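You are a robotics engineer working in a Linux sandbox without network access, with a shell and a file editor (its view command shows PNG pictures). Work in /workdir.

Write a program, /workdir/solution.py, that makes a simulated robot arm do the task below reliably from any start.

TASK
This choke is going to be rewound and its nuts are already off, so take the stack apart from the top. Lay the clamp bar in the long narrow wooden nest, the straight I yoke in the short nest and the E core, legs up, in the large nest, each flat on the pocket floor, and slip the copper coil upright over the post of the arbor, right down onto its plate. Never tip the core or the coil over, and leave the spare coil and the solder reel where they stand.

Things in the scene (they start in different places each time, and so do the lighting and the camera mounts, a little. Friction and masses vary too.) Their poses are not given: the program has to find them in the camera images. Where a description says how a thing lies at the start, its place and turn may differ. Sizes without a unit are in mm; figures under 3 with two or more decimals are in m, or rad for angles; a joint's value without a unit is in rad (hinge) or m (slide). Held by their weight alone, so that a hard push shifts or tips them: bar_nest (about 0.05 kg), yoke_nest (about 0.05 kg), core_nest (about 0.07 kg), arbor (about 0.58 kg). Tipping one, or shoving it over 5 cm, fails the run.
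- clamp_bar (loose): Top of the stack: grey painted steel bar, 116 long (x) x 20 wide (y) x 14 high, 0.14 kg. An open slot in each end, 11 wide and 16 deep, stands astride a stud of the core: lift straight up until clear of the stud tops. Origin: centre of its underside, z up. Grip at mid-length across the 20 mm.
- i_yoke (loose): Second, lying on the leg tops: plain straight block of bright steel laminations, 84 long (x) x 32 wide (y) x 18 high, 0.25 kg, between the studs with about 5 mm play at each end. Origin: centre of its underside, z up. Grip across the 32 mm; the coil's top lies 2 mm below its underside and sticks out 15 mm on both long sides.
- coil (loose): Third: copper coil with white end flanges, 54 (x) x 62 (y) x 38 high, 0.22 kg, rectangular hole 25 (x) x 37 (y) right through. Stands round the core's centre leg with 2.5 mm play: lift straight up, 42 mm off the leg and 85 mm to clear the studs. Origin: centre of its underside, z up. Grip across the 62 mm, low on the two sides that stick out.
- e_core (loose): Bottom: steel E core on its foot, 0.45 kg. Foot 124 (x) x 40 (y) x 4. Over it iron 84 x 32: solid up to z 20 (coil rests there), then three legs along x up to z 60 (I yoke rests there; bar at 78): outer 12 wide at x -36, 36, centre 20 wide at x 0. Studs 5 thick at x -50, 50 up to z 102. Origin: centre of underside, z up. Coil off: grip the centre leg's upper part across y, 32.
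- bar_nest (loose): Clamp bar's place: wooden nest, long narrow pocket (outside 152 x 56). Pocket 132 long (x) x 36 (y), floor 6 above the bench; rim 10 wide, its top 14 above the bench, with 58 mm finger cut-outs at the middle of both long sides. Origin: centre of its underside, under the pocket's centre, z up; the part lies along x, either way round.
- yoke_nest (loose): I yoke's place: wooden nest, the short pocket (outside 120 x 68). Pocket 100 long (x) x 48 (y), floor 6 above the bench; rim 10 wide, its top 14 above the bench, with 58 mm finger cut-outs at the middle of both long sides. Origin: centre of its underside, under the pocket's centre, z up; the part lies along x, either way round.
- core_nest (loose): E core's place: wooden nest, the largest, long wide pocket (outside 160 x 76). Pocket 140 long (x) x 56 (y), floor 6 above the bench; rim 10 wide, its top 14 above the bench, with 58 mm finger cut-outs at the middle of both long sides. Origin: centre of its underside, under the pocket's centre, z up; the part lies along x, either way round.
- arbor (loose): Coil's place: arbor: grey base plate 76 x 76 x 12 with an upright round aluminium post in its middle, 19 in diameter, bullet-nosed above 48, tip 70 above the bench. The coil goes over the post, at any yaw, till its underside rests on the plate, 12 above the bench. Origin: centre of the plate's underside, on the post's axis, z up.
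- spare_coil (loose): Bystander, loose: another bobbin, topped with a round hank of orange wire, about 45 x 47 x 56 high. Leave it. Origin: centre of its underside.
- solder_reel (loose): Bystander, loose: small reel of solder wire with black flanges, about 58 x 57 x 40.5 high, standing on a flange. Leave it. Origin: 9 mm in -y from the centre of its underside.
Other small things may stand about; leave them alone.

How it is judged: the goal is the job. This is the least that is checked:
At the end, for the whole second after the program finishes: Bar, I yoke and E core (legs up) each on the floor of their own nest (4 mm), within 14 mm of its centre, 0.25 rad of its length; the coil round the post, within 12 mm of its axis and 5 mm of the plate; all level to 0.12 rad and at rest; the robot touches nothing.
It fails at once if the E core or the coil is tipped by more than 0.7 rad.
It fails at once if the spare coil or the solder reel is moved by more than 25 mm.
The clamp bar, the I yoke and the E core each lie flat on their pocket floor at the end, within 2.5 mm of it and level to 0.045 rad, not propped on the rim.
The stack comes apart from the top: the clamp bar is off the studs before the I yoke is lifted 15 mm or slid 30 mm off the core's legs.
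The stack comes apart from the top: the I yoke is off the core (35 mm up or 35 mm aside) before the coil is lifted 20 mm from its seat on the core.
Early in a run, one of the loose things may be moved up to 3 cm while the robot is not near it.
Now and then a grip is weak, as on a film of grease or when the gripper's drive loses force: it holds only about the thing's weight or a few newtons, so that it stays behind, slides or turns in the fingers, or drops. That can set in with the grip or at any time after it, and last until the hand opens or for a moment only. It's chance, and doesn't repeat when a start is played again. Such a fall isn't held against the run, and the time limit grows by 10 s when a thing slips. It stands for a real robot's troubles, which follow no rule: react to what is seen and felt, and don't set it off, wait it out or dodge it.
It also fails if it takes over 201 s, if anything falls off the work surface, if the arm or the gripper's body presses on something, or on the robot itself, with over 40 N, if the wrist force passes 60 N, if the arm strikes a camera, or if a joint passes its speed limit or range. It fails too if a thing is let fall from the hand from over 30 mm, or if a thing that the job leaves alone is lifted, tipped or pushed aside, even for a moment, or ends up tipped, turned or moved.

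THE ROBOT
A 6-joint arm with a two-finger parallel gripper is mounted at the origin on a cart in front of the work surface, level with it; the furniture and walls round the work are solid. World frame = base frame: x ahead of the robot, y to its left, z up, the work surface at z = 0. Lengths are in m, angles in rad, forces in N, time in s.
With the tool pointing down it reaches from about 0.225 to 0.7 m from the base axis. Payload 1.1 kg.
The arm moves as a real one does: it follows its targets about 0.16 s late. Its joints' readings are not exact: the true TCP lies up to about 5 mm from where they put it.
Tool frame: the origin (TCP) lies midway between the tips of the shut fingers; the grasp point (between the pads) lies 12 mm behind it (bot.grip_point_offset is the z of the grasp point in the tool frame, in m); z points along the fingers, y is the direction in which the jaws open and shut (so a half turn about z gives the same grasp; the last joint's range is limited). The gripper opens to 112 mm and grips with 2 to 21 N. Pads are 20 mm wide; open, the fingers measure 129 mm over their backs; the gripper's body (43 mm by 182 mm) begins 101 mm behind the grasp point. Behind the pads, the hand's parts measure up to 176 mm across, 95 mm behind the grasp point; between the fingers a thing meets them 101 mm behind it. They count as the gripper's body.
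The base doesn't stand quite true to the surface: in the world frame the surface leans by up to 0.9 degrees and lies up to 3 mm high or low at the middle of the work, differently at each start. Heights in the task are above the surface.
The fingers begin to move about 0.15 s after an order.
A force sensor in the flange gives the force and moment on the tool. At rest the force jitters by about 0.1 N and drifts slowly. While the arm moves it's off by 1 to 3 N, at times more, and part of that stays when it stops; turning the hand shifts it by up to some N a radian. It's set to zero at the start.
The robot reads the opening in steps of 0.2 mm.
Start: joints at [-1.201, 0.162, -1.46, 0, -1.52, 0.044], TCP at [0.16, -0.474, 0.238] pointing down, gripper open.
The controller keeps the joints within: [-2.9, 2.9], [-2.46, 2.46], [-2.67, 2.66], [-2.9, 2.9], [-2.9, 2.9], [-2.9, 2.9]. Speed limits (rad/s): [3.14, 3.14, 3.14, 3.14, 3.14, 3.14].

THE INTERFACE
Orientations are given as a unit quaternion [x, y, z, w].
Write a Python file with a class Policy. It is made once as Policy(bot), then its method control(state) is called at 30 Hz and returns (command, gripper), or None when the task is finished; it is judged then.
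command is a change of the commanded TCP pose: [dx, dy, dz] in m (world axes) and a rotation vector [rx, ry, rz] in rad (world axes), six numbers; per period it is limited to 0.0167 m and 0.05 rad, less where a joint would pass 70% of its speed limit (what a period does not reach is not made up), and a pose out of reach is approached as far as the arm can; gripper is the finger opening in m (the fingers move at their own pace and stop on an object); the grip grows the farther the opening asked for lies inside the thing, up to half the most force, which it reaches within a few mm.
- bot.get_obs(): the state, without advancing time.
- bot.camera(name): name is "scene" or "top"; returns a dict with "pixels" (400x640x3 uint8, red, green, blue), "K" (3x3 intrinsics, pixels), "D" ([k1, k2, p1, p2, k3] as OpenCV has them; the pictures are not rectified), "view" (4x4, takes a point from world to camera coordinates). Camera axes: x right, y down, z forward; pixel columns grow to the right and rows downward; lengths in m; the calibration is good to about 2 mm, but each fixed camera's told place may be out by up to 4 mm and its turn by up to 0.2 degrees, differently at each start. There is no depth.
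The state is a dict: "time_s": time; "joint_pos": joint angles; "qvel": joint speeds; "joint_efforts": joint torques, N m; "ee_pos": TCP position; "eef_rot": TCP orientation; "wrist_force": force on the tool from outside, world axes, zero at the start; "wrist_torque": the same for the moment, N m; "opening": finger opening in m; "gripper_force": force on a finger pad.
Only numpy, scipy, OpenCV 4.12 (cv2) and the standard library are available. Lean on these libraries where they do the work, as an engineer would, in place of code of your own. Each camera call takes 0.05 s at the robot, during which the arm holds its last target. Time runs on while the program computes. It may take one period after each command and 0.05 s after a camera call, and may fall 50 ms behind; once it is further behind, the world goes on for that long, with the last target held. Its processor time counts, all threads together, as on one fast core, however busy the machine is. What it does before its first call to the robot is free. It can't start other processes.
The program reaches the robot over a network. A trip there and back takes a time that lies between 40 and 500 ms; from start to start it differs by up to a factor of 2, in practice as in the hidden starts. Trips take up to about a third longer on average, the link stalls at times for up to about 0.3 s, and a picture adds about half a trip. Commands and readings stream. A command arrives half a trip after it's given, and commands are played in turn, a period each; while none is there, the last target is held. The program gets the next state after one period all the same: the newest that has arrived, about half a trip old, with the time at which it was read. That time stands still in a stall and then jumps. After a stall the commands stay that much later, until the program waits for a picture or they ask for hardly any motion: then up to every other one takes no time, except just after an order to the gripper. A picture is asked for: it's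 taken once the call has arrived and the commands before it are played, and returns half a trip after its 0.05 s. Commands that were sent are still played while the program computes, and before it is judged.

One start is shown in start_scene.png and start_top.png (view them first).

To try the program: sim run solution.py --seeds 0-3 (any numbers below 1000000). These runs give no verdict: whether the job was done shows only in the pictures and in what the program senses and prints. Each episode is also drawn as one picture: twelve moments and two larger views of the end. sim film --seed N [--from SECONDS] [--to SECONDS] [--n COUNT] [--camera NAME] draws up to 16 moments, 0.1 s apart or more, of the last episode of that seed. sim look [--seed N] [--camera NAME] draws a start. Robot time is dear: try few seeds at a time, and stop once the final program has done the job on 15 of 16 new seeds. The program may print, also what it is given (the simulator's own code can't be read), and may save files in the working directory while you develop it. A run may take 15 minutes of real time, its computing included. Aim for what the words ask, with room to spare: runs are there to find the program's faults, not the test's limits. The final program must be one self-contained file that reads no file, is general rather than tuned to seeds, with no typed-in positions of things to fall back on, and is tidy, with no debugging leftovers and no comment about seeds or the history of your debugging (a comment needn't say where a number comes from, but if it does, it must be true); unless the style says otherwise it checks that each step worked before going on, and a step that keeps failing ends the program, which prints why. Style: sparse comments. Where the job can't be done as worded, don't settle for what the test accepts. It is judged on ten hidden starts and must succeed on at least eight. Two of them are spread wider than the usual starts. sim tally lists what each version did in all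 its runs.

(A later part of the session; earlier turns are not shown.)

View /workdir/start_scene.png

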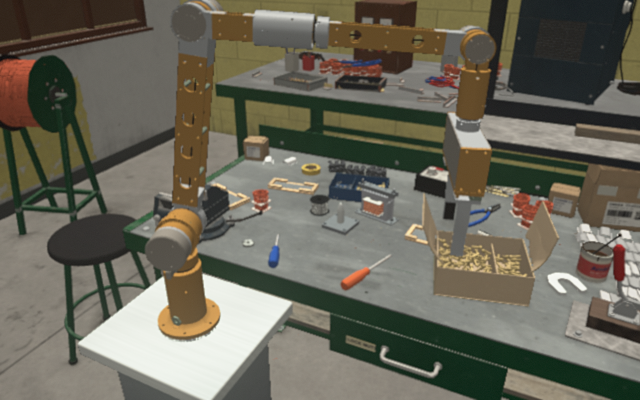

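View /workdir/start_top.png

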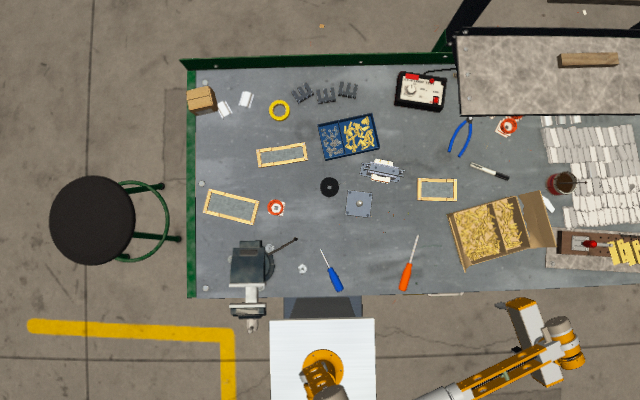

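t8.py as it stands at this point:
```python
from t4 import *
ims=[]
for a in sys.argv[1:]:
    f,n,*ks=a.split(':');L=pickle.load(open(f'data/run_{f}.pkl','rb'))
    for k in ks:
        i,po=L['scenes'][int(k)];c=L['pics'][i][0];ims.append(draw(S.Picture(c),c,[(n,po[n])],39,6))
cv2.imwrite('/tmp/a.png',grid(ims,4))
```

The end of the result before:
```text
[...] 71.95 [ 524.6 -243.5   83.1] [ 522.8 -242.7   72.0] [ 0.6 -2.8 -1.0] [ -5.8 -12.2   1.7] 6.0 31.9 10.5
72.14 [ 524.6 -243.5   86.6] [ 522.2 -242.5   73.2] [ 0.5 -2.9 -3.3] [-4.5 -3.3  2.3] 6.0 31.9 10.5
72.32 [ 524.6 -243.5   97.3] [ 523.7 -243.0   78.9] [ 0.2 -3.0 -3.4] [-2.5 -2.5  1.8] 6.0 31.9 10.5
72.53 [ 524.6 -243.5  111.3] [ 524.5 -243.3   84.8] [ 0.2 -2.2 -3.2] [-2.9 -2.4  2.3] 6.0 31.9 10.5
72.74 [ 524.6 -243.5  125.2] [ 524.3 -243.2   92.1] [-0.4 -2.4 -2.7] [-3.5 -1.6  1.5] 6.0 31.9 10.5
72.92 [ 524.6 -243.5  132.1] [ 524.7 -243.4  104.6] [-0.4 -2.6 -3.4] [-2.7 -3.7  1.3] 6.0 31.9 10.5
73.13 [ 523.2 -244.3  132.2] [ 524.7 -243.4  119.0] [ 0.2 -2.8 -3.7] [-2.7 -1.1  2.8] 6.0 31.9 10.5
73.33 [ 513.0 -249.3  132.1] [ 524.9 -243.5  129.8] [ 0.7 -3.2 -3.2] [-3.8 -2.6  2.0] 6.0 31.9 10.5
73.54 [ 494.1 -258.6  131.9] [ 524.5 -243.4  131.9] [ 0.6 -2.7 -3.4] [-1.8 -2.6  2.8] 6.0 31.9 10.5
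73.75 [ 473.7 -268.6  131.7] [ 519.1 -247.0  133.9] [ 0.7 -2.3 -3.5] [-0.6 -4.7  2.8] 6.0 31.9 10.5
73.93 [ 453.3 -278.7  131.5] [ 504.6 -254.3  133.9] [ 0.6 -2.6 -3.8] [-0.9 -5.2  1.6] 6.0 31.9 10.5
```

```bash
cd /workdir && md5sum solution.py && sim run solution.py --seeds 300-305
```

```text
a3928d4de1735e05e43ee42932f08c4f  solution.py
seed 300: ran (113.01 s, 3.23 s of it while the program computed)
  peaks (forces smoothed over 0.04 s; joint_speed as a share of its limit): {'wrist_N': 12.31, 'joint_speed': 0.4}
  printed:
      40.6 s  the bar is in place, 1.7 mm off centre
      61.7 s  the yoke is in place, 1.7 mm off centre
      88.0 s  the coil is in place, 0.1 mm off centre
     111.4 s  the core is in place, 1.5 mm off centre
     111.4 s  done
seed 301: ran (116.48 s, 3.15 s of it while the program computed)
  peaks (forces smoothed over 0.04 s; joint_speed as a share of its limit): {'wrist_N': 9.58, 'joint_speed': 0.41}
  printed:
      41.0 s  the bar is in place, 3.2 mm off centre
      64.9 s  the yoke is in place, 2.3 mm off centre
      91.5 s  the coil is in place, 2.2 mm off centre
     114.9 s  the core is in place, 2.5 mm off centre
     114.9 s  done
seed 302: ran (114.82 s, 2.68 s of it while the program computed)
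  peaks (forces smoothed over 0.04 s; joint_speed as a share of its limit): {'wrist_N': 9.53, 'joint_speed': 0.41}
  printed:
      44.6 s  the bar is in place, 1.5 mm off centre
      66.9 s  the yoke is in place, 0.6 mm off centre
      91.7 s  the coil is in place, 3.3 mm off centre
     113.2 s  the core is in place, 1.5 mm off centre
     113.2 s  done
seed 303: ran (113.51 s, 3.22 s of it while the program computed)
  peaks (forces smoothed over 0.04 s; joint_speed as a share of its limit): {'wrist_N': 9.26, 'joint_speed': 0.4}
  printed:
      43.5 s  the bar is in place, 2.4 mm off centre
      64.0 s  the yoke is in place, 1.5 mm off centre
      88.0 s  the coil is in place, 1.3 mm off centre
     111.8 s  the core is in place, 2.5 mm off centre
     111.8 s  done
seed 304: ran (111.96 s, 2.47 s of it while the program computed)
  peaks (forces smoothed over 0.04 s; joint_speed as a share of its limit): {'wrist_N': 10.71, 'joint_speed': 0.4}
  printed:
      41.3 s  the bar is in place, 3.3 mm off centre
      62.1 s  the yoke is in place, 1.1 mm off centre
      89.8 s  the coil is in place, 1.7 mm off centre
     110.3 s  the core is in place, 2.2 mm off centre
     110.3 s  done
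seed 305: ran (125.63 s, 3.09 s of it while the program computed)
  peaks (forces smoothed over 0.04 s; joint_speed as a share of its limit): {'wrist_N': 11.04, 'joint_speed': 0.4}
  printed:
      39.6 s  the bar is in place, 1.4 mm off centre
      61.0 s  the yoke is in place, 1.5 mm off centre
     100.2 s  the top of the coil is 0.7 mm from its proper height
     103.5 s  the coil is in place, 2.0 mm off centre
     124.0 s  the core is in place, 1.0 mm off centre
     124.0 s  done
seed 300 drawn, picture: /workdir/pics/film_62_300.png
seed 301 drawn, picture: /workdir/pics/film_62_301.png
seed 302 drawn, picture: /workdir/pics/film_62_302.png
seed 303 drawn, picture: /workdir/pics/film_62_303.png
seed 304 drawn, picture: /workdir/pics/film_62_304.png
seed 305 drawn, picture: /workdir/pics/film_62_305.png
6 run
```

```bash
cd /workdir && cat > ends.py <<'E'
import cv2,sys,glob,numpy as np
rows=[]
for s in sys.argv[1:]:
    f=sorted(glob.glob(f'pics/film_*_{s}.png'),key=lambda p:int(p.split('_')[1]))[-1];im=cv2.imread(f);h=im.shape[0]-450
    a=cv2.resize(im[h+110:h+320,150:480],None,fx=2.4,fy=2.4,interpolation=cv2.INTER_CUBIC)
    b=cv2.resize(im[h+150:h+360,730:1110],None,fx=2.4,fy=2.4,interpolation=cv2.INTER_CUBIC)
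    r=np.hstack([a,b]);cv2.putText(r,s,(10,30),0,1,(0,255,255),2);rows.append(r)
cv2.imwrite('/tmp/a.png',np.vstack(rows[:3]))
if rows[3:]: cv2.imwrite('/tmp/b.png',np.vstack(rows[3:]))
E
python3 ends.py 300 301 302 303 304 305
```

View /tmp/a.png

View /tmp/b.png

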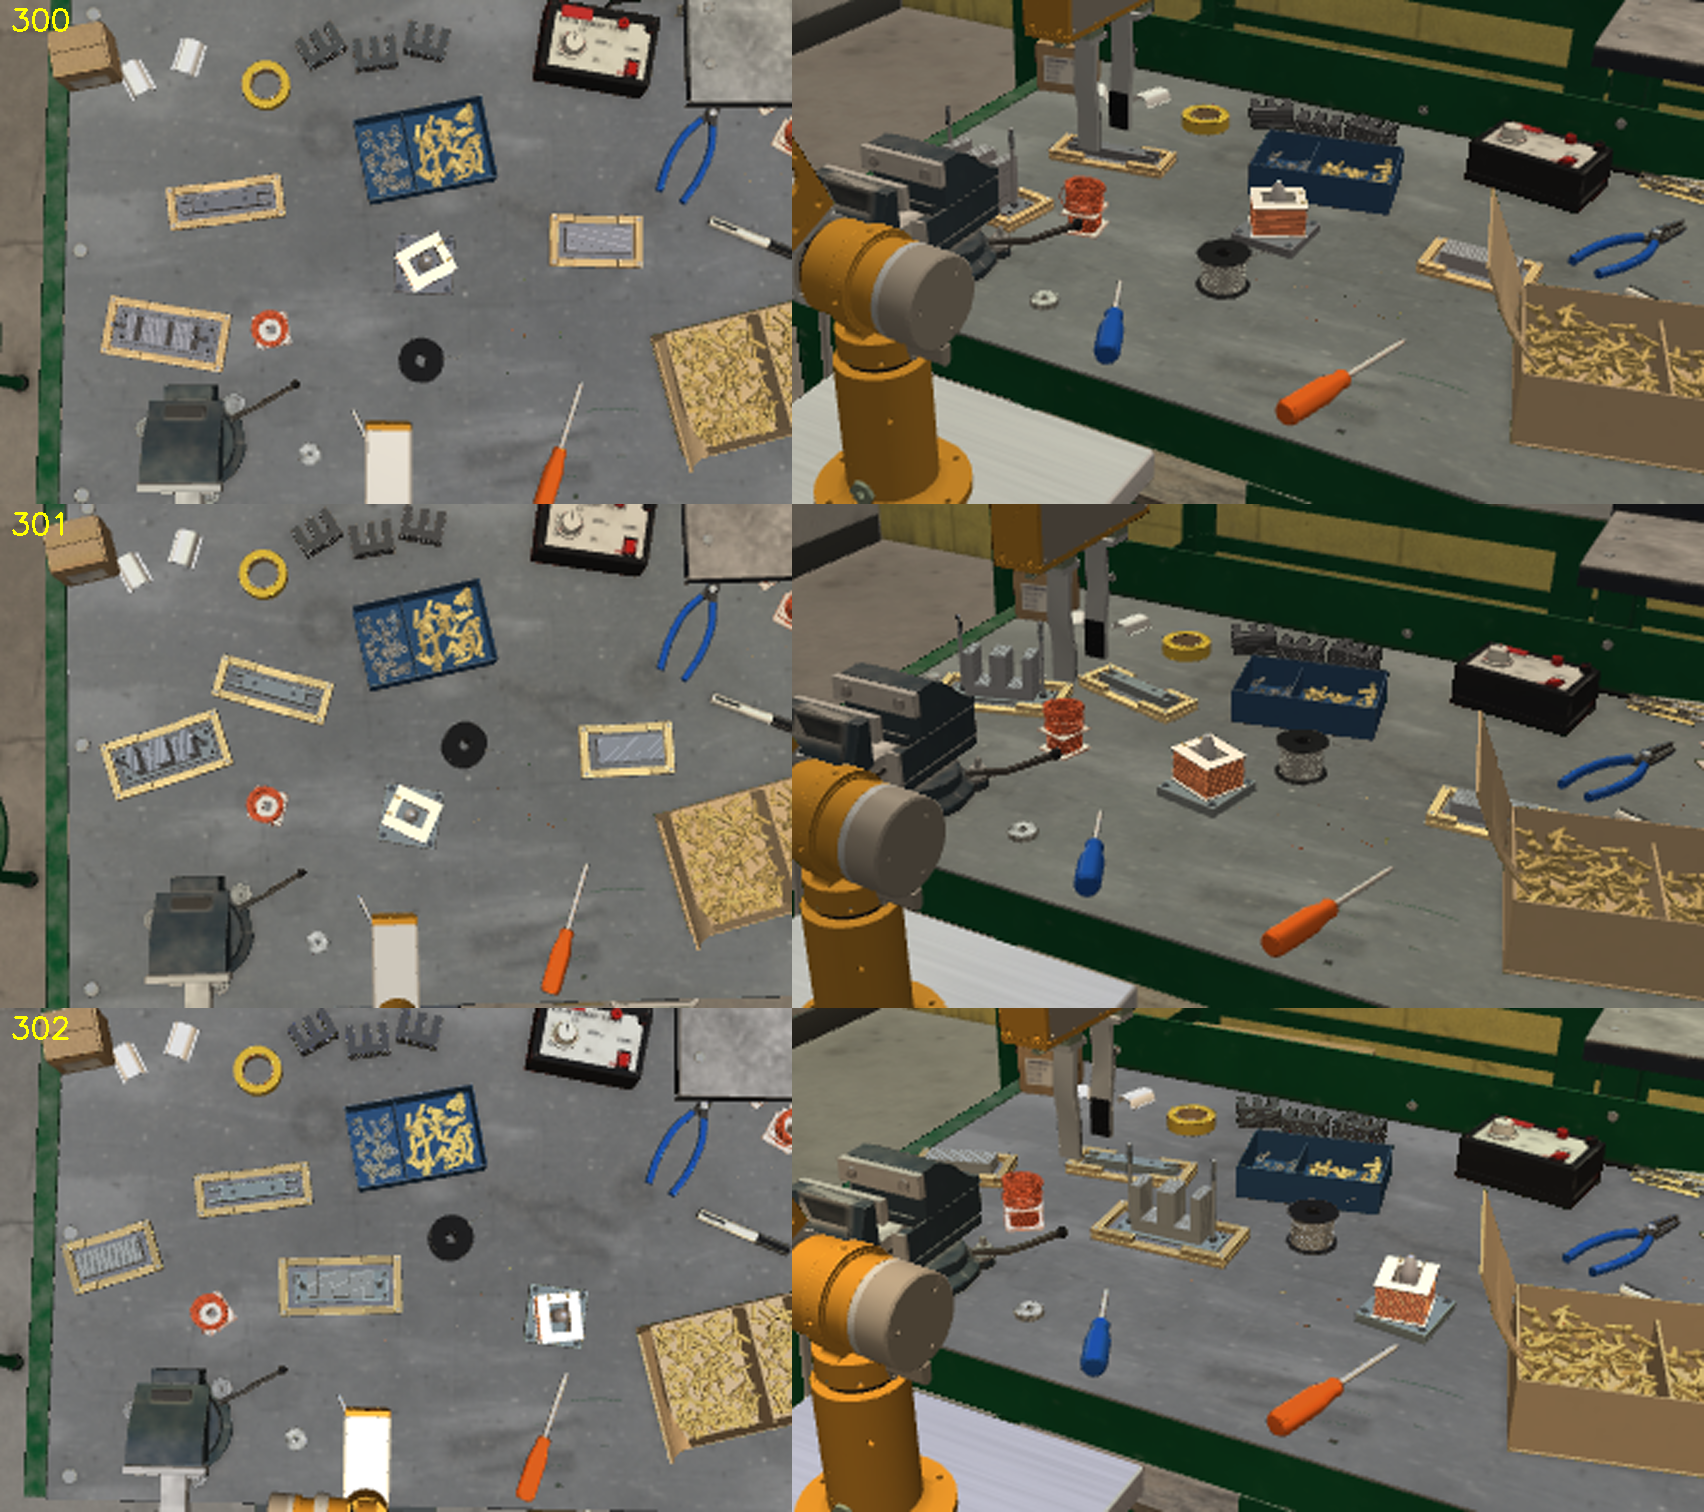

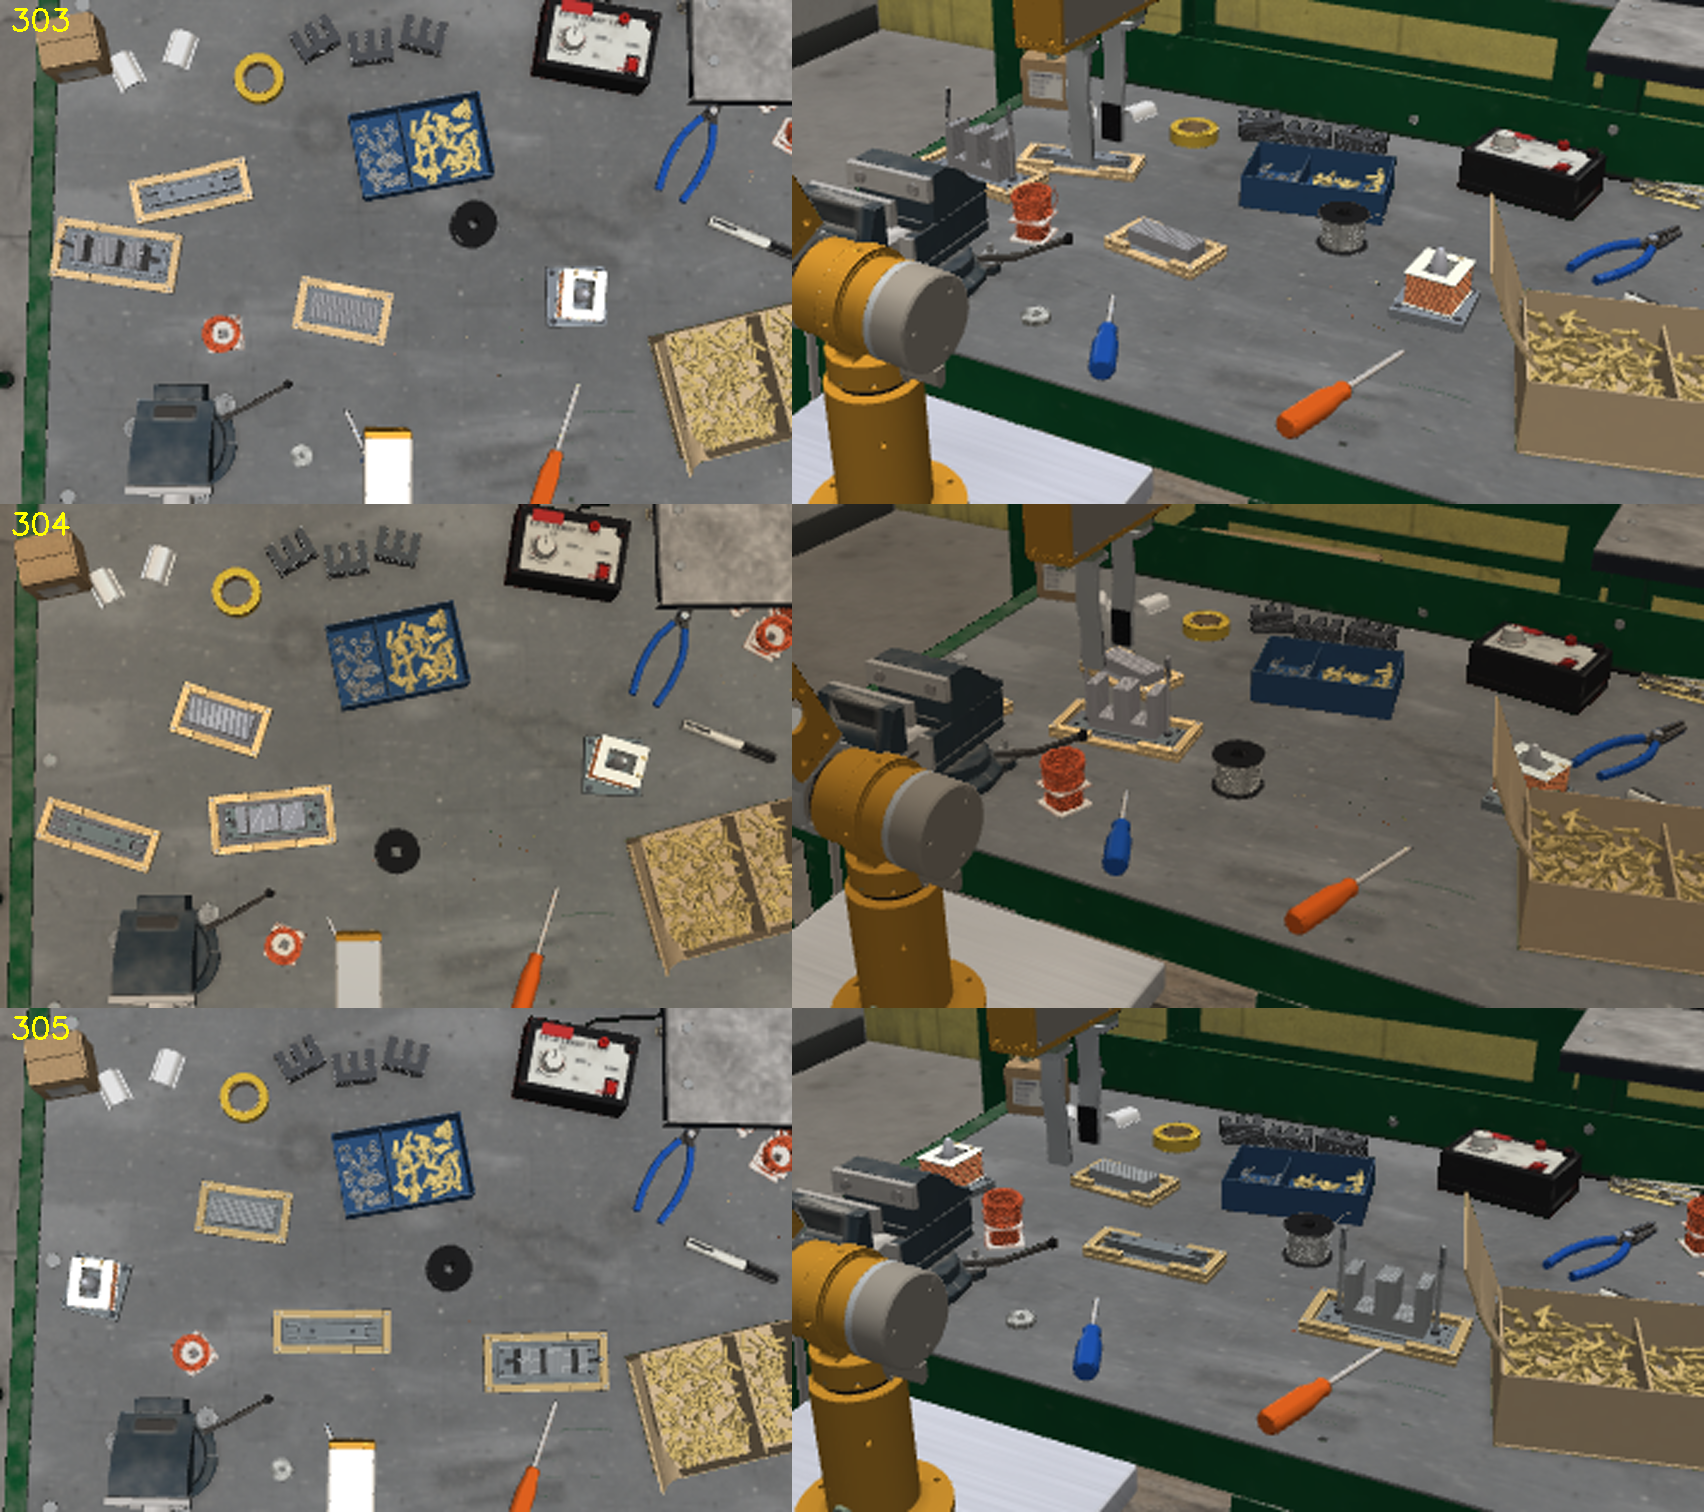

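```bash
cd /workdir && sim run solution.py --seeds 306-310; python3 ends.py 306 307 308 309 310
```

View /tmp/a.png

View /tmp/b.png

```text
seed 306: ran (132.62 s, 3.28 s of it while the program computed)
  peaks (forces smoothed over 0.04 s; joint_speed as a share of its limit): {'wrist_N': 12.82, 'joint_speed': 0.41}
  printed:
      38.6 s  the bar is in place, 1.2 mm off centre
      53.2 s  the yoke meets something on its way down; setting it down on free bench
      65.7 s  the yoke is not in place
      84.7 s  the yoke is in place, 0.8 mm off centre
     112.2 s  the coil is in place, 2.0 mm off centre
     131.1 s  the core is in place, 0.9 mm off centre
     131.1 s  done
seed 307: ran (122.62 s, 2.77 s of it while the program computed)
  peaks (forces smoothed over 0.04 s; joint_speed as a share of its limit): {'wrist_N': 11.87, 'joint_speed': 0.4}
  printed:
      45.4 s  the bar is in place, 1.1 mm off centre
      66.6 s  the yoke is in place, 1.4 mm off centre
      99.6 s  the coil is in place, 1.3 mm off centre
     121.0 s  the core is in place, 1.6 mm off centre
     121.0 s  done
seed 308: ran (111.5 s, 2.52 s of it while the program computed)
  peaks (forces smoothed over 0.04 s; joint_speed as a share of its limit): {'wrist_N': 10.31, 'joint_speed': 0.4}
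  printed:
      40.0 s  the bar is in place, 0.3 mm off centre
      60.7 s  the yoke is in place, 0.6 mm off centre
      86.9 s  the coil is in place, 1.8 mm off centre
     109.9 s  the core is in place, 1.8 mm off centre
     109.9 s  done
seed 309: ran (104.82 s, 3.11 s of it while the program computed)
  peaks (forces smoothed over 0.04 s; joint_speed as a share of its limit): {'wrist_N': 9.33, 'joint_speed': 0.4}
  printed:
      38.4 s  the bar is in place, 1.5 mm off centre
      58.9 s  the yoke is in place, 1.3 mm off centre
      86.2 s  the coil is in place, 2.8 mm off centre
     103.3 s  the core is in place, 1.7 mm off centre
     103.3 s  done
seed 310: ran (119.92 s, 3.57 s of it while the program computed)
  peaks (forces smoothed over 0.04 s; joint_speed as a share of its limit): {'wrist_N': 10.27, 'joint_speed': 0.4}
  printed:
      37.7 s  the bar is in place, 1.1 mm off centre
      56.0 s  the yoke is in place, 1.1 mm off centre
      83.0 s  the coil is in place, 2.1 mm off centre
      92.4 s  core: it slipped out of the fingers
      95.9 s  the core is not in place
     118.3 s  the core is in place, 3.2 mm off centre
     118.3 s  done
seed 306 drawn, picture: /workdir/pics/film_67_306.png
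seed 307 drawn, picture: /workdir/pics/film_67_307.png
seed 308 drawn, picture: /workdir/pics/film_67_308.png
seed 309 drawn, picture: /workdir/pics/film_67_309.png
seed 310 drawn, picture: /workdir/pics/film_67_310.png
5 run
```

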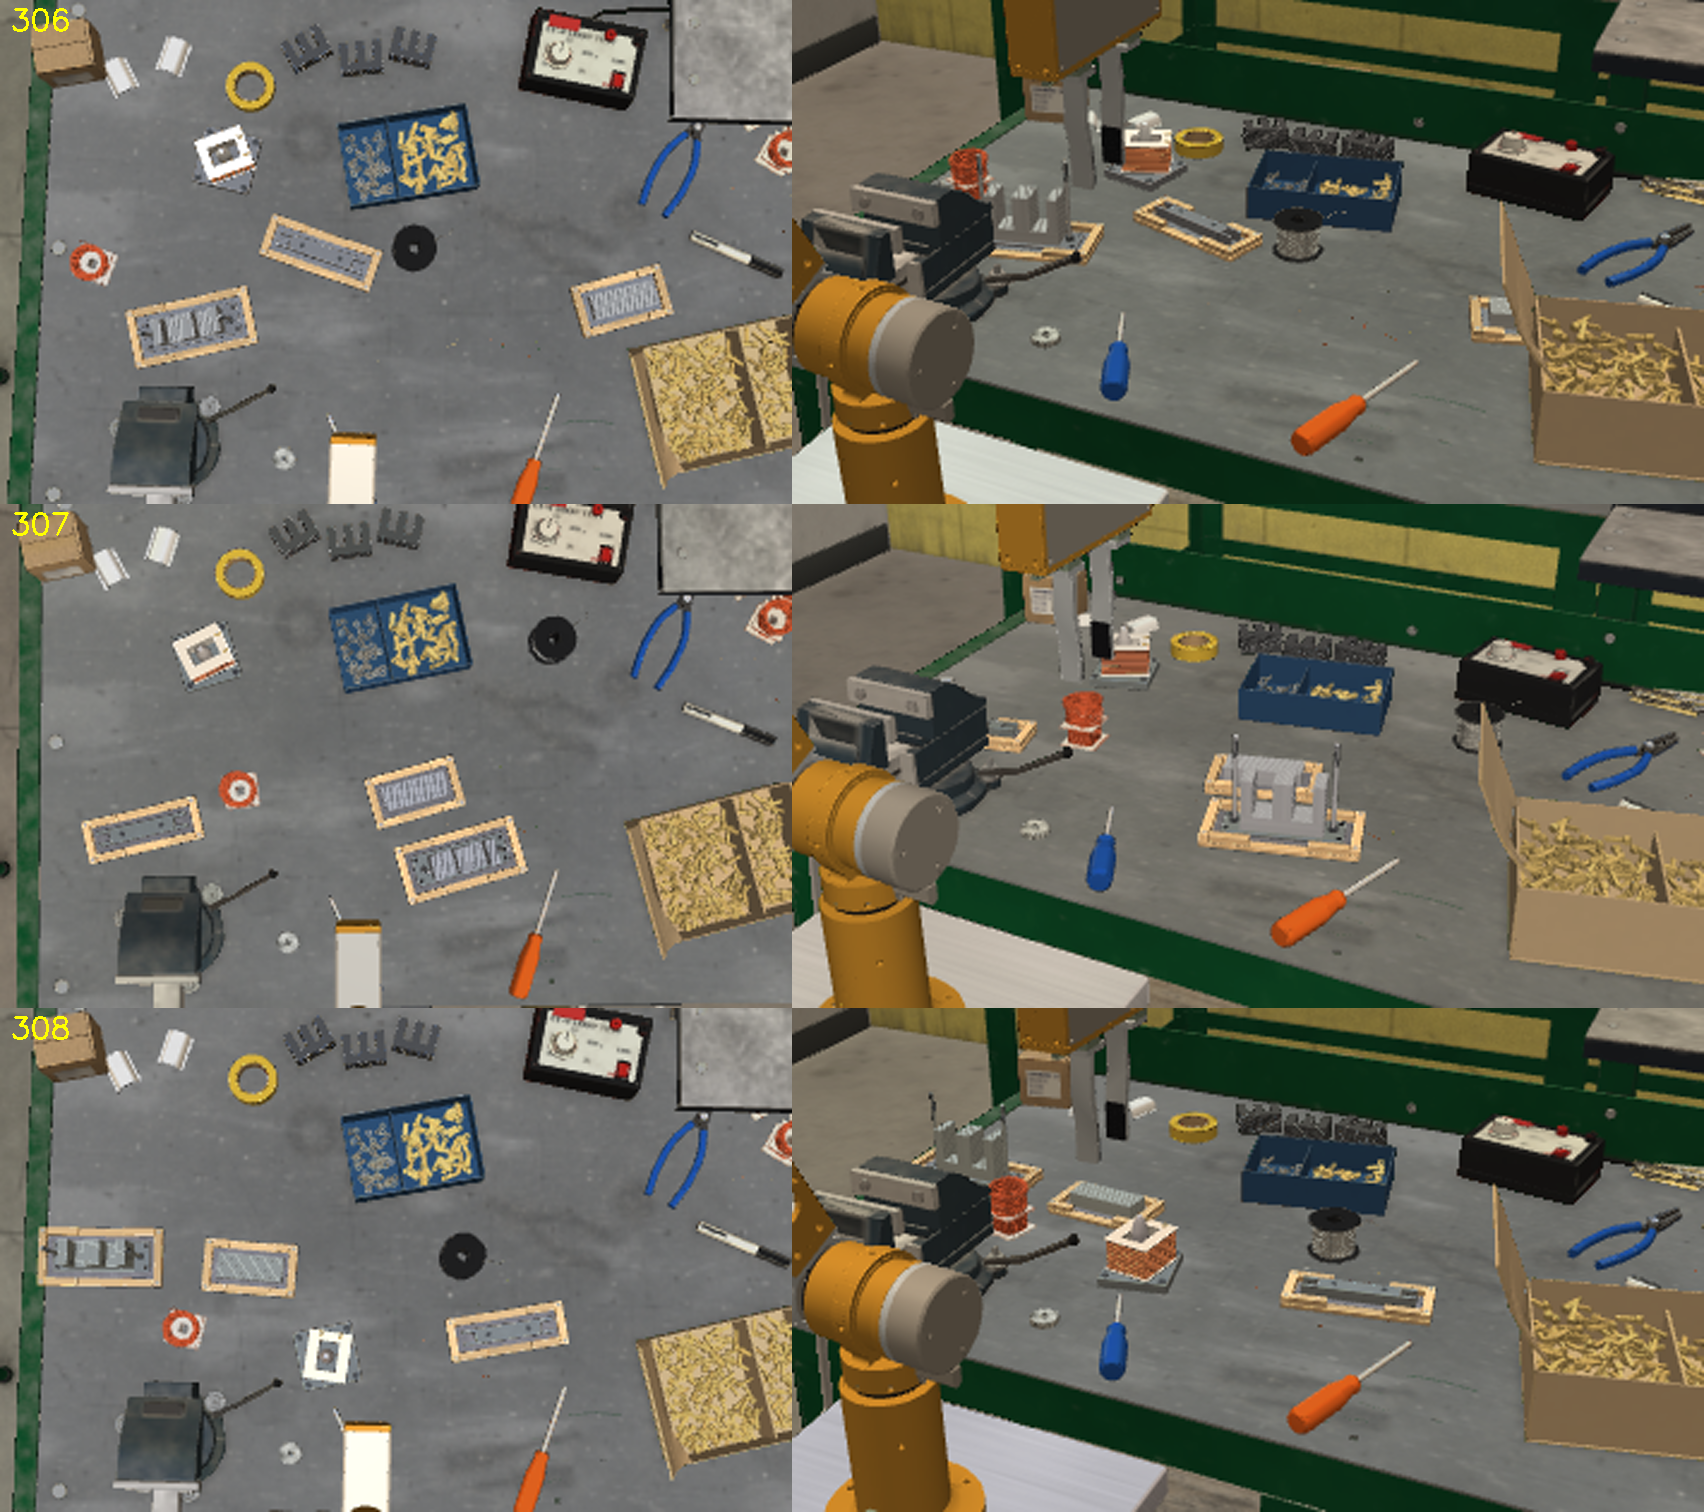

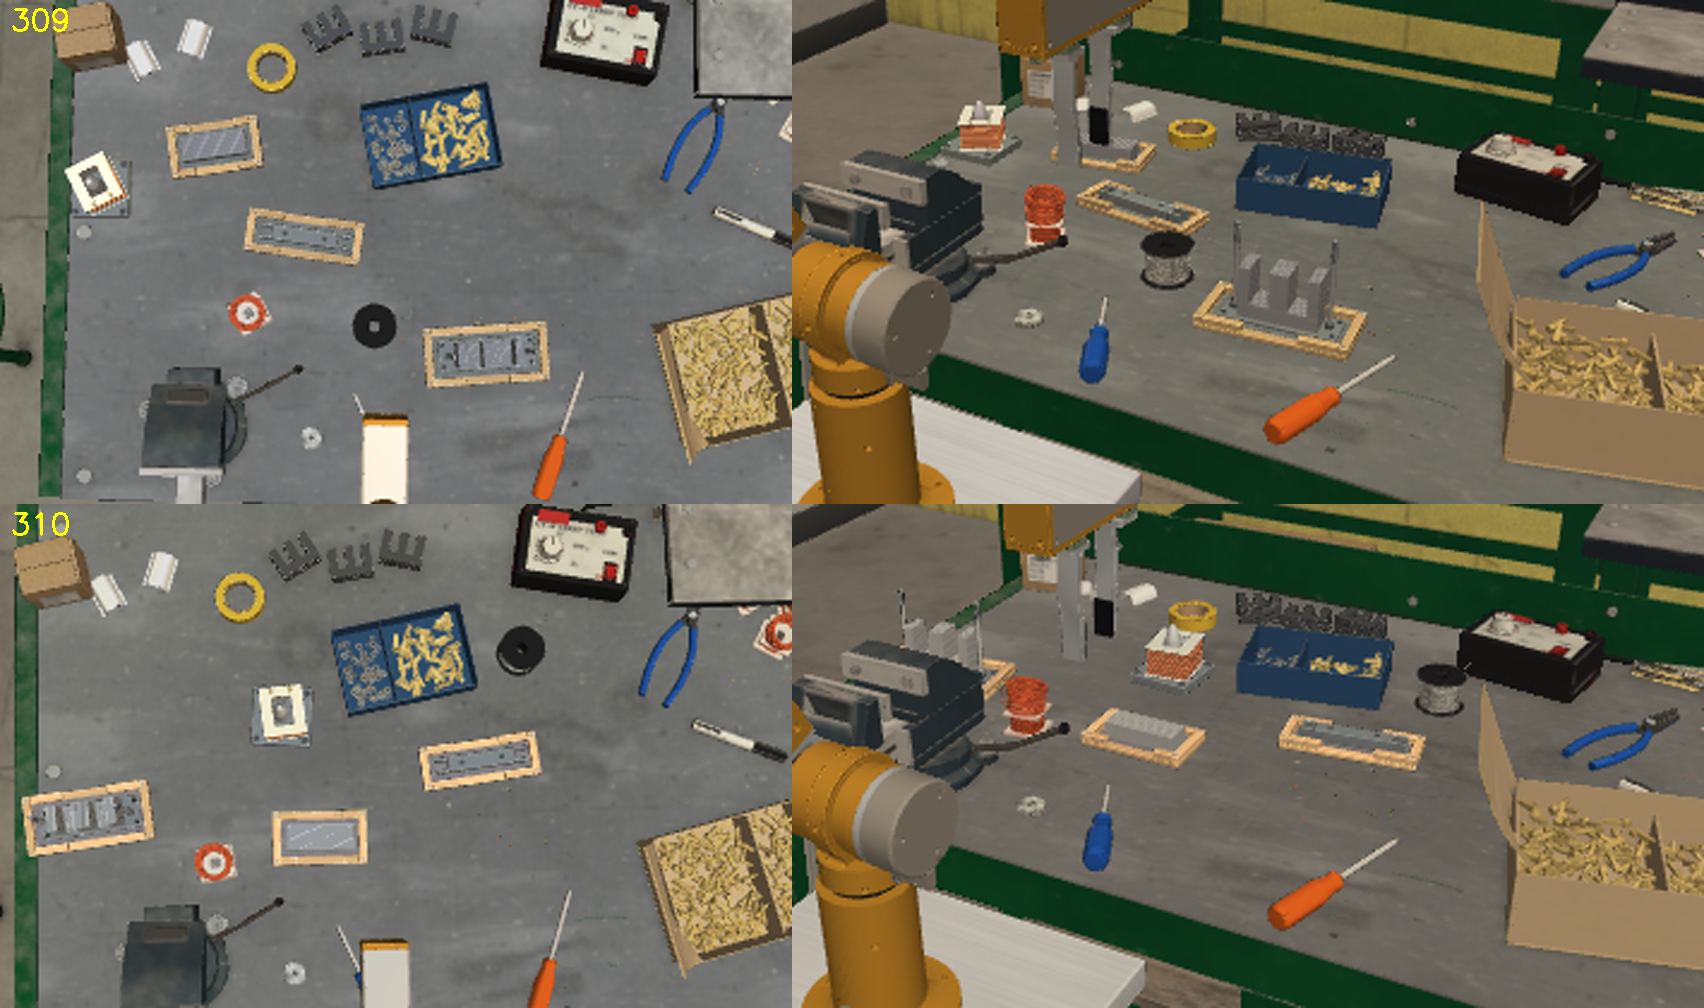

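```bash
cd /workdir && sim film --seed 306 --from 50 --to 54.5 --n 4 --camera scene; sim run solution.py --seeds 311-315; python3 ends.py 311 312 313 314 315; ls -t pics | head -8
```

View /tmp/a.png

View /tmp/b.png

```text
picture: /workdir/pics/part_7_306.png
seed 311: ran (124.21 s, 3.29 s of it while the program computed)
  peaks (forces smoothed over 0.04 s; joint_speed as a share of its limit): {'wrist_N': 11.54, 'joint_speed': 0.42}
  printed:
      45.2 s  the bar is in place, 0.8 mm off centre
      67.7 s  the yoke is in place, 0.4 mm off centre
      97.1 s  the coil is in place, 1.9 mm off centre
     122.6 s  the core is in place, 1.9 mm off centre
     122.6 s  done
seed 312: ran (129.84 s, 3.17 s of it while the program computed)
  peaks (forces smoothed over 0.04 s; joint_speed as a share of its limit): {'wrist_N': 10.21, 'joint_speed': 0.4}
  printed:
      47.7 s  the bar is in place, 1.5 mm off centre
      74.5 s  the yoke is in place, 1.6 mm off centre
     103.2 s  the coil is in place, 1.5 mm off centre
     128.2 s  the core is in place, 0.3 mm off centre
     128.2 s  done
seed 313: ran (107.67 s, 3.17 s of it while the program computed)
  peaks (forces smoothed over 0.04 s; joint_speed as a share of its limit): {'wrist_N': 10.77, 'joint_speed': 0.41}
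  printed:
      39.8 s  the bar is in place, 1.2 mm off centre
      60.9 s  the yoke is in place, 2.6 mm off centre
      87.8 s  the coil is in place, 1.2 mm off centre
     106.1 s  the core is in place, 2.0 mm off centre
     106.1 s  done
seed 314: ran (147.47 s, 4.53 s of it while the program computed)
  peaks (forces smoothed over 0.04 s; joint_speed as a share of its limit): {'wrist_N': 9.75, 'joint_speed': 0.41}
  printed:
      41.8 s  the bar is in place, 1.4 mm off centre
      62.8 s  the yoke is in place, 0.6 mm off centre
      73.3 s  coil: it slipped out of the fingers
      78.2 s  the coil is not in place
     109.5 s  the coil is in place, 2.4 mm off centre
     142.4 s  the top of the core is 0.4 mm from its proper height
     145.9 s  the core is in place, 1.7 mm off centre
     145.9 s  done
seed 315: ran (109.2 s, 3.22 s of it while the program computed)
  peaks (forces smoothed over 0.04 s; joint_speed as a share of its limit): {'wrist_N': 10.74, 'joint_speed': 0.4}
  printed:
      40.9 s  the bar is in place, 2.8 mm off centre
      61.5 s  the yoke is in place, 2.7 mm off centre
      88.2 s  the coil is in place, 1.6 mm off centre
     107.5 s  the core is in place, 1.0 mm off centre
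     107.5 s  done
seed 311 drawn, picture: /workdir/pics/film_72_311.png
seed 312 drawn, picture: /workdir/pics/film_72_312.png
seed 313 drawn, picture: /workdir/pics/film_72_313.png
seed 314 drawn, picture: /workdir/pics/film_72_314.png
seed 315 drawn, picture: /workdir/pics/film_72_315.png
5 run
film_72_315.png
film_72_314.png
film_72_313.png
film_72_312.png
film_72_311.png
part_7_306.png
film_67_310.png
film_67_309.png
```

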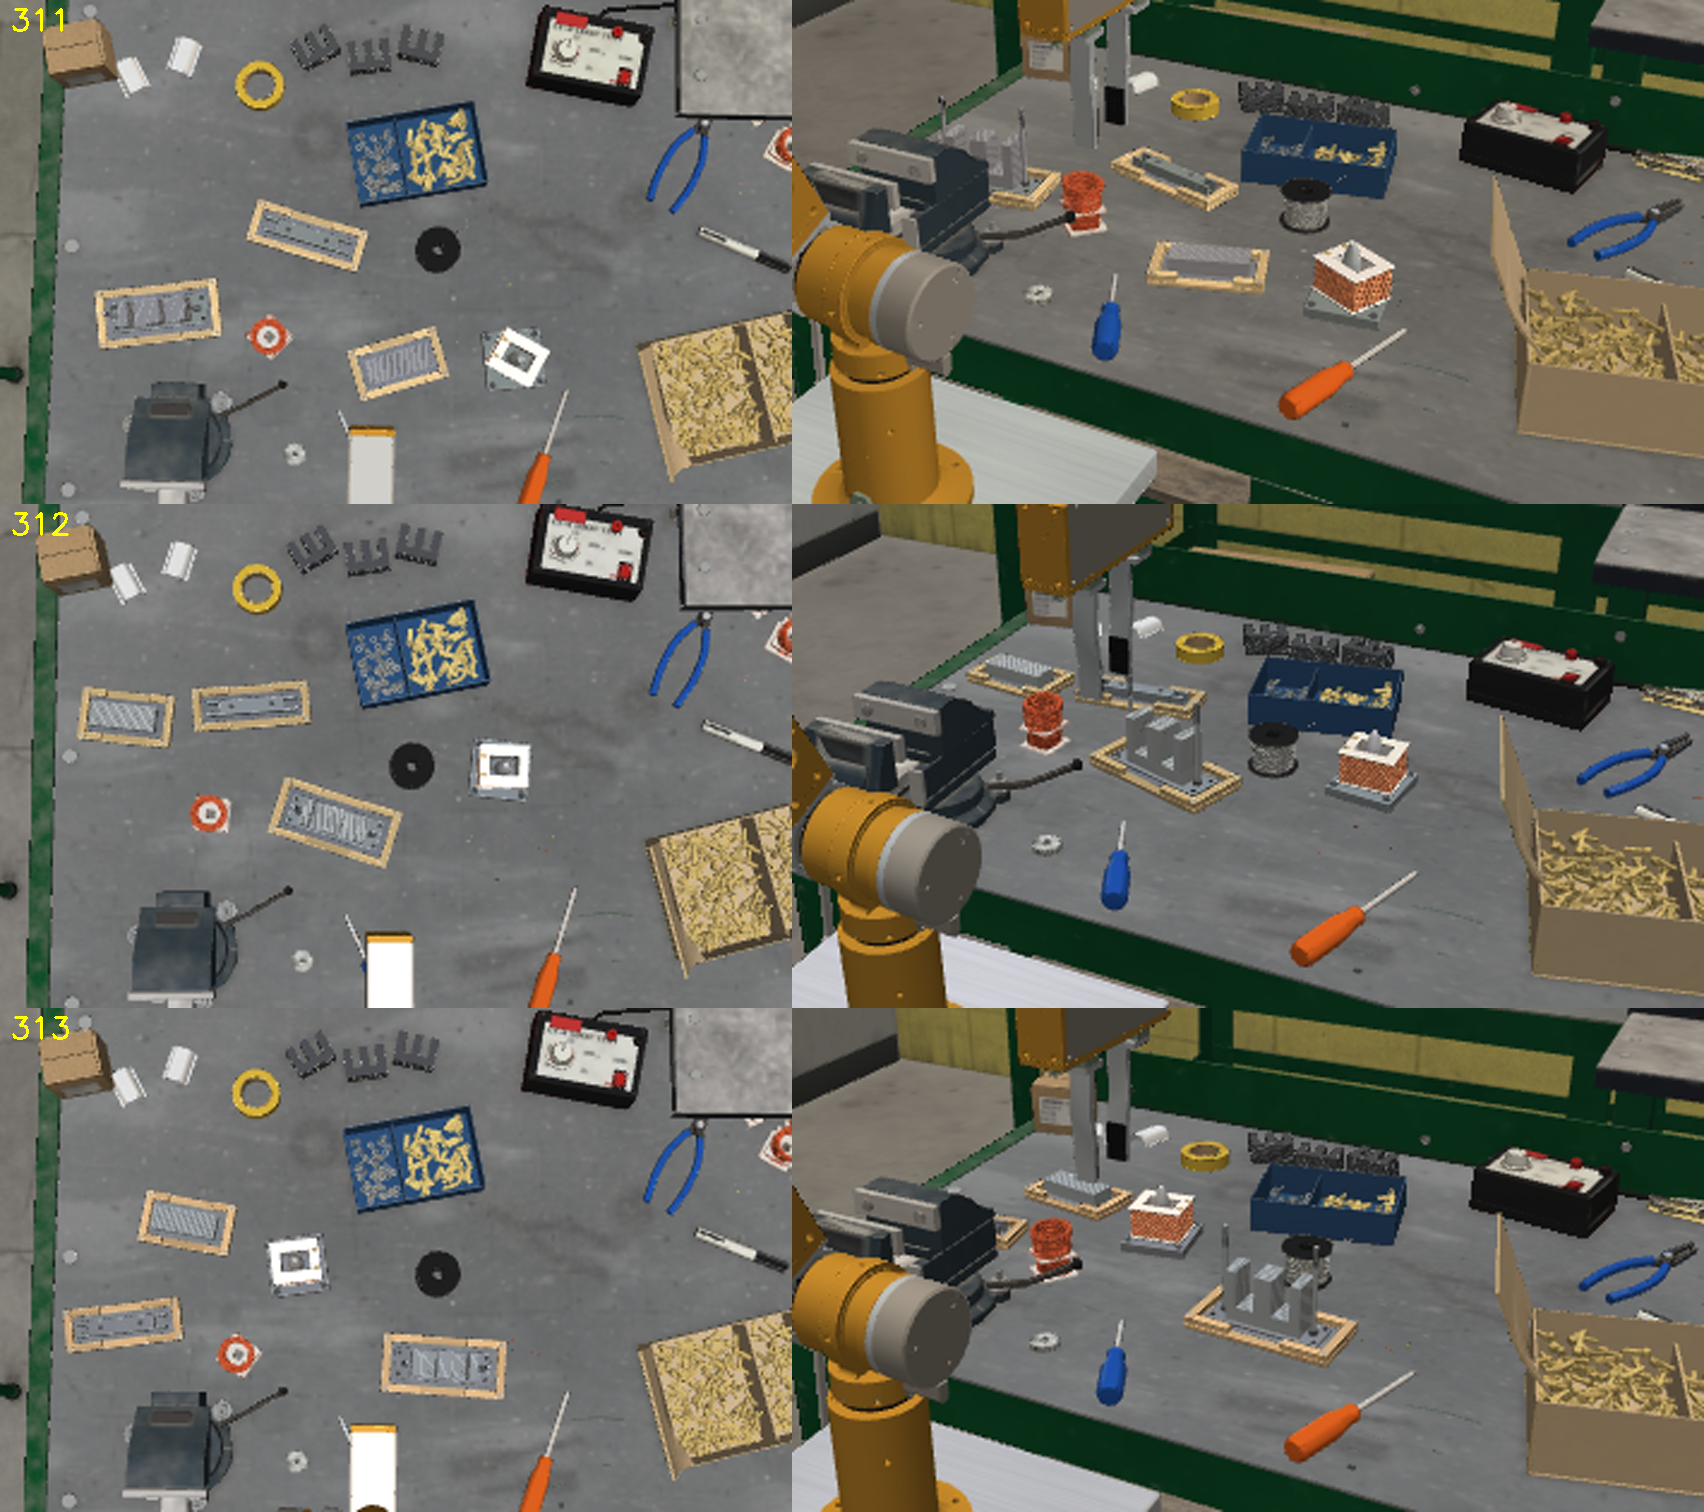

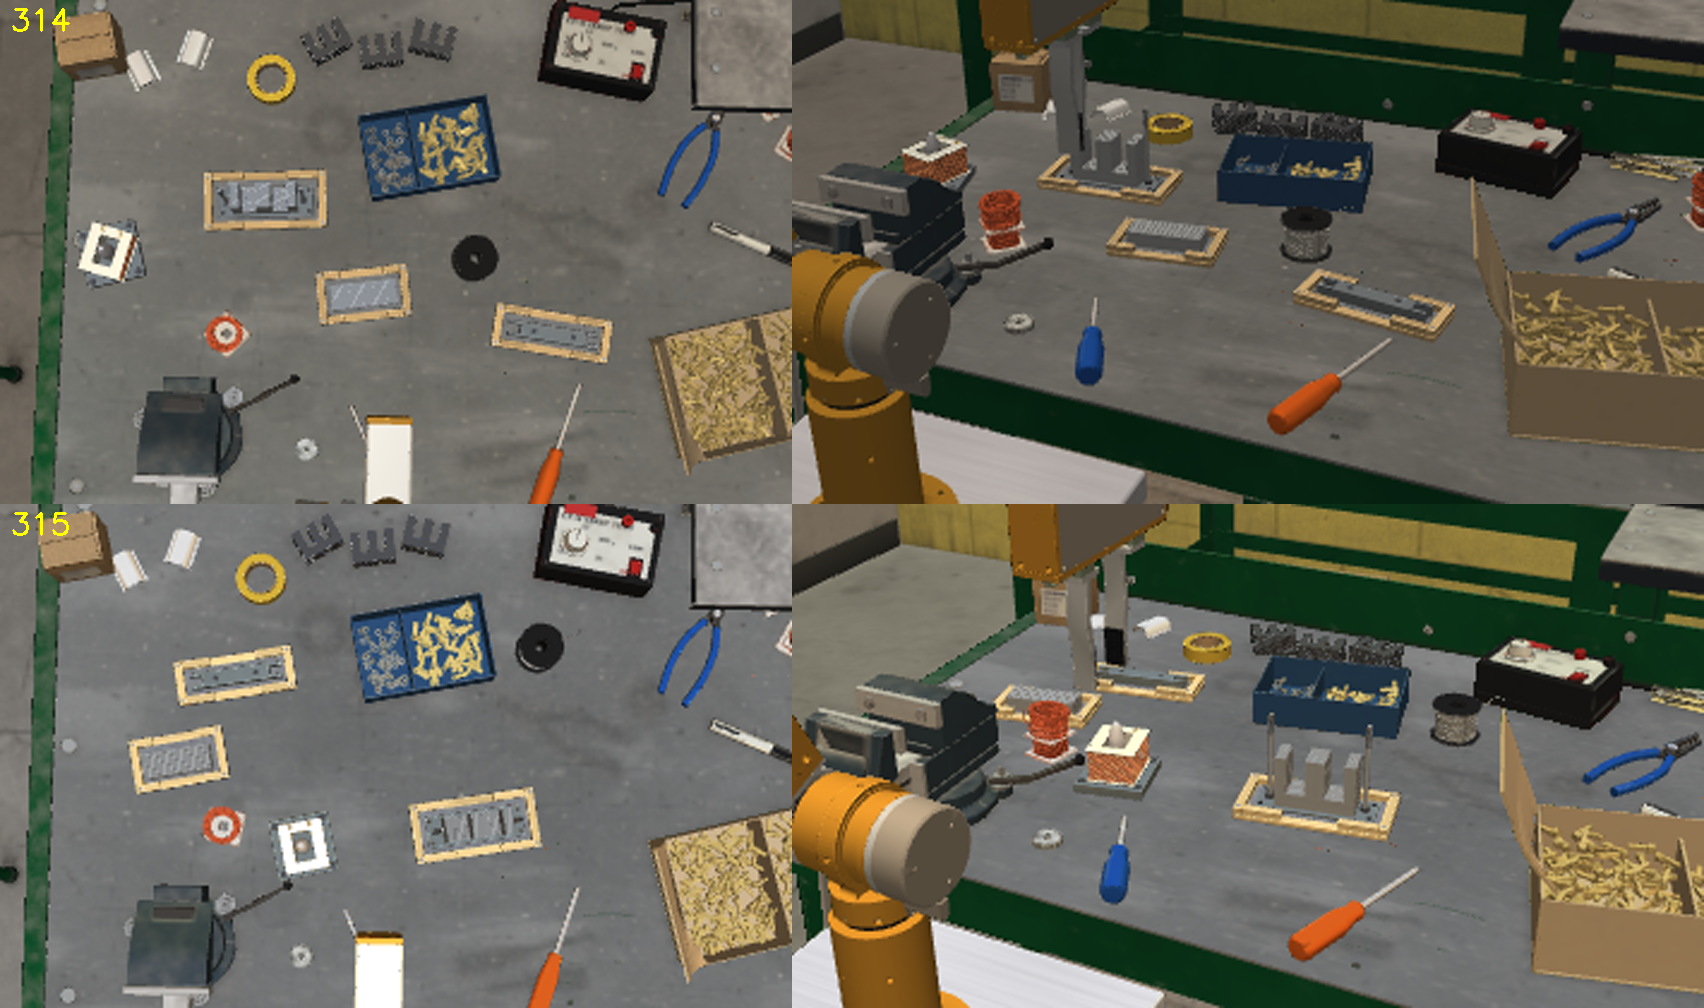

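View /workdir/pics/part_7_306.png

```bash
cd /workdir && md5sum solution.py; sim tally; grep -nE 'open\(|pickle|seed|debug|TODO' solution.py
```

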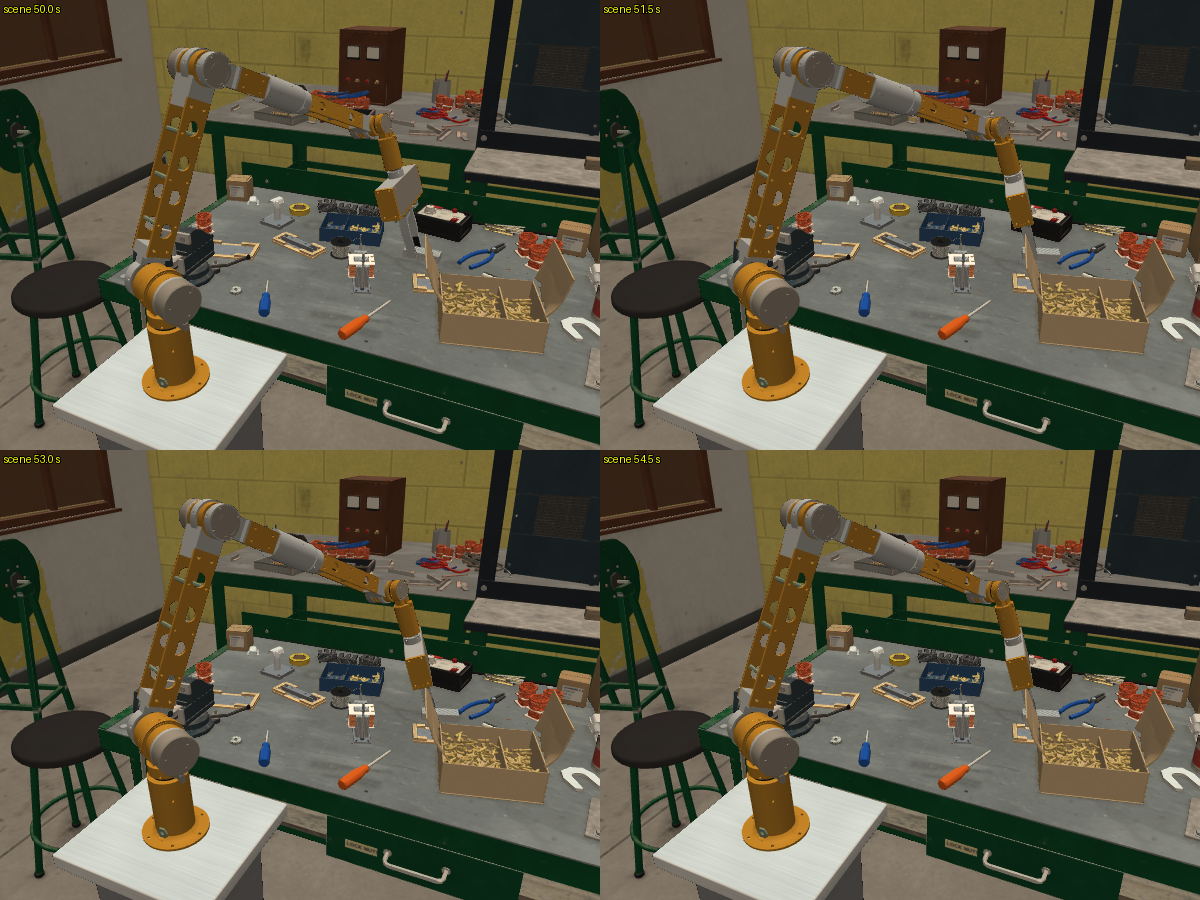

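```text
a3928d4de1735e05e43ee42932f08c4f  solution.py
versions 1-3: 19 runs
version 4, cap2.py: 1 runs, on seeds 0; peak wrist force 19 N, highest fall 0 mm, largest shift of a thing to be left alone 0 mm
version 5, dev.py: 7 runs, on seeds 0-3,8,13,15; peak wrist force 13 N, highest fall 0 mm, largest shift of a thing to be left alone 0 mm
version 6, dev.py: 4 runs, on seeds 3,8,208,222; peak wrist force 27 N, highest fall 20 mm, largest shift of a thing to be left alone 0 mm
version 7, dev.py: 4 runs, on seeds 4-7; peak wrist force 18 N, highest fall 70 mm, largest shift of a thing to be left alone 0 mm
version 8, dev.py: 4 runs, on seeds 6-7,9-10; peak wrist force 13 N, highest fall 57 mm, largest shift of a thing to be left alone 0 mm
version 9, dev.py: 4 runs, on seeds 4,11-12,14; peak wrist force 21 N, highest fall 79 mm, largest shift of a thing to be left alone 0 mm
version 10, dev.py: 4 runs, on seeds 163,208,237,240; peak wrist force 11 N, highest fall 0 mm, largest shift of a thing to be left alone 0 mm
version 11, dev.py: 3 runs, on seeds 3,8,208; peak wrist force 12 N, highest fall 0 mm, largest shift of a thing to be left alone 0 mm
version 12, dev.py: 2 runs, on seeds 7,10; peak wrist force 11 N, highest fall 26 mm, largest shift of a thing to be left alone 0 mm
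version 13, dev.py: 2 runs, on seeds 7,10; peak wrist force 12 N, highest fall 26 mm, largest shift of a thing to be left alone 0 mm
version 14, dev.py: 2 runs, on seeds 3,8; peak wrist force 12 N, highest fall 0 mm, largest shift of a thing to be left alone 0 mm
version 15, solution.py as it stands: 16 runs, on seeds 300-315; peak wrist force 13 N, highest fall 0 mm, largest shift of a thing to be left alone 0 mm
```

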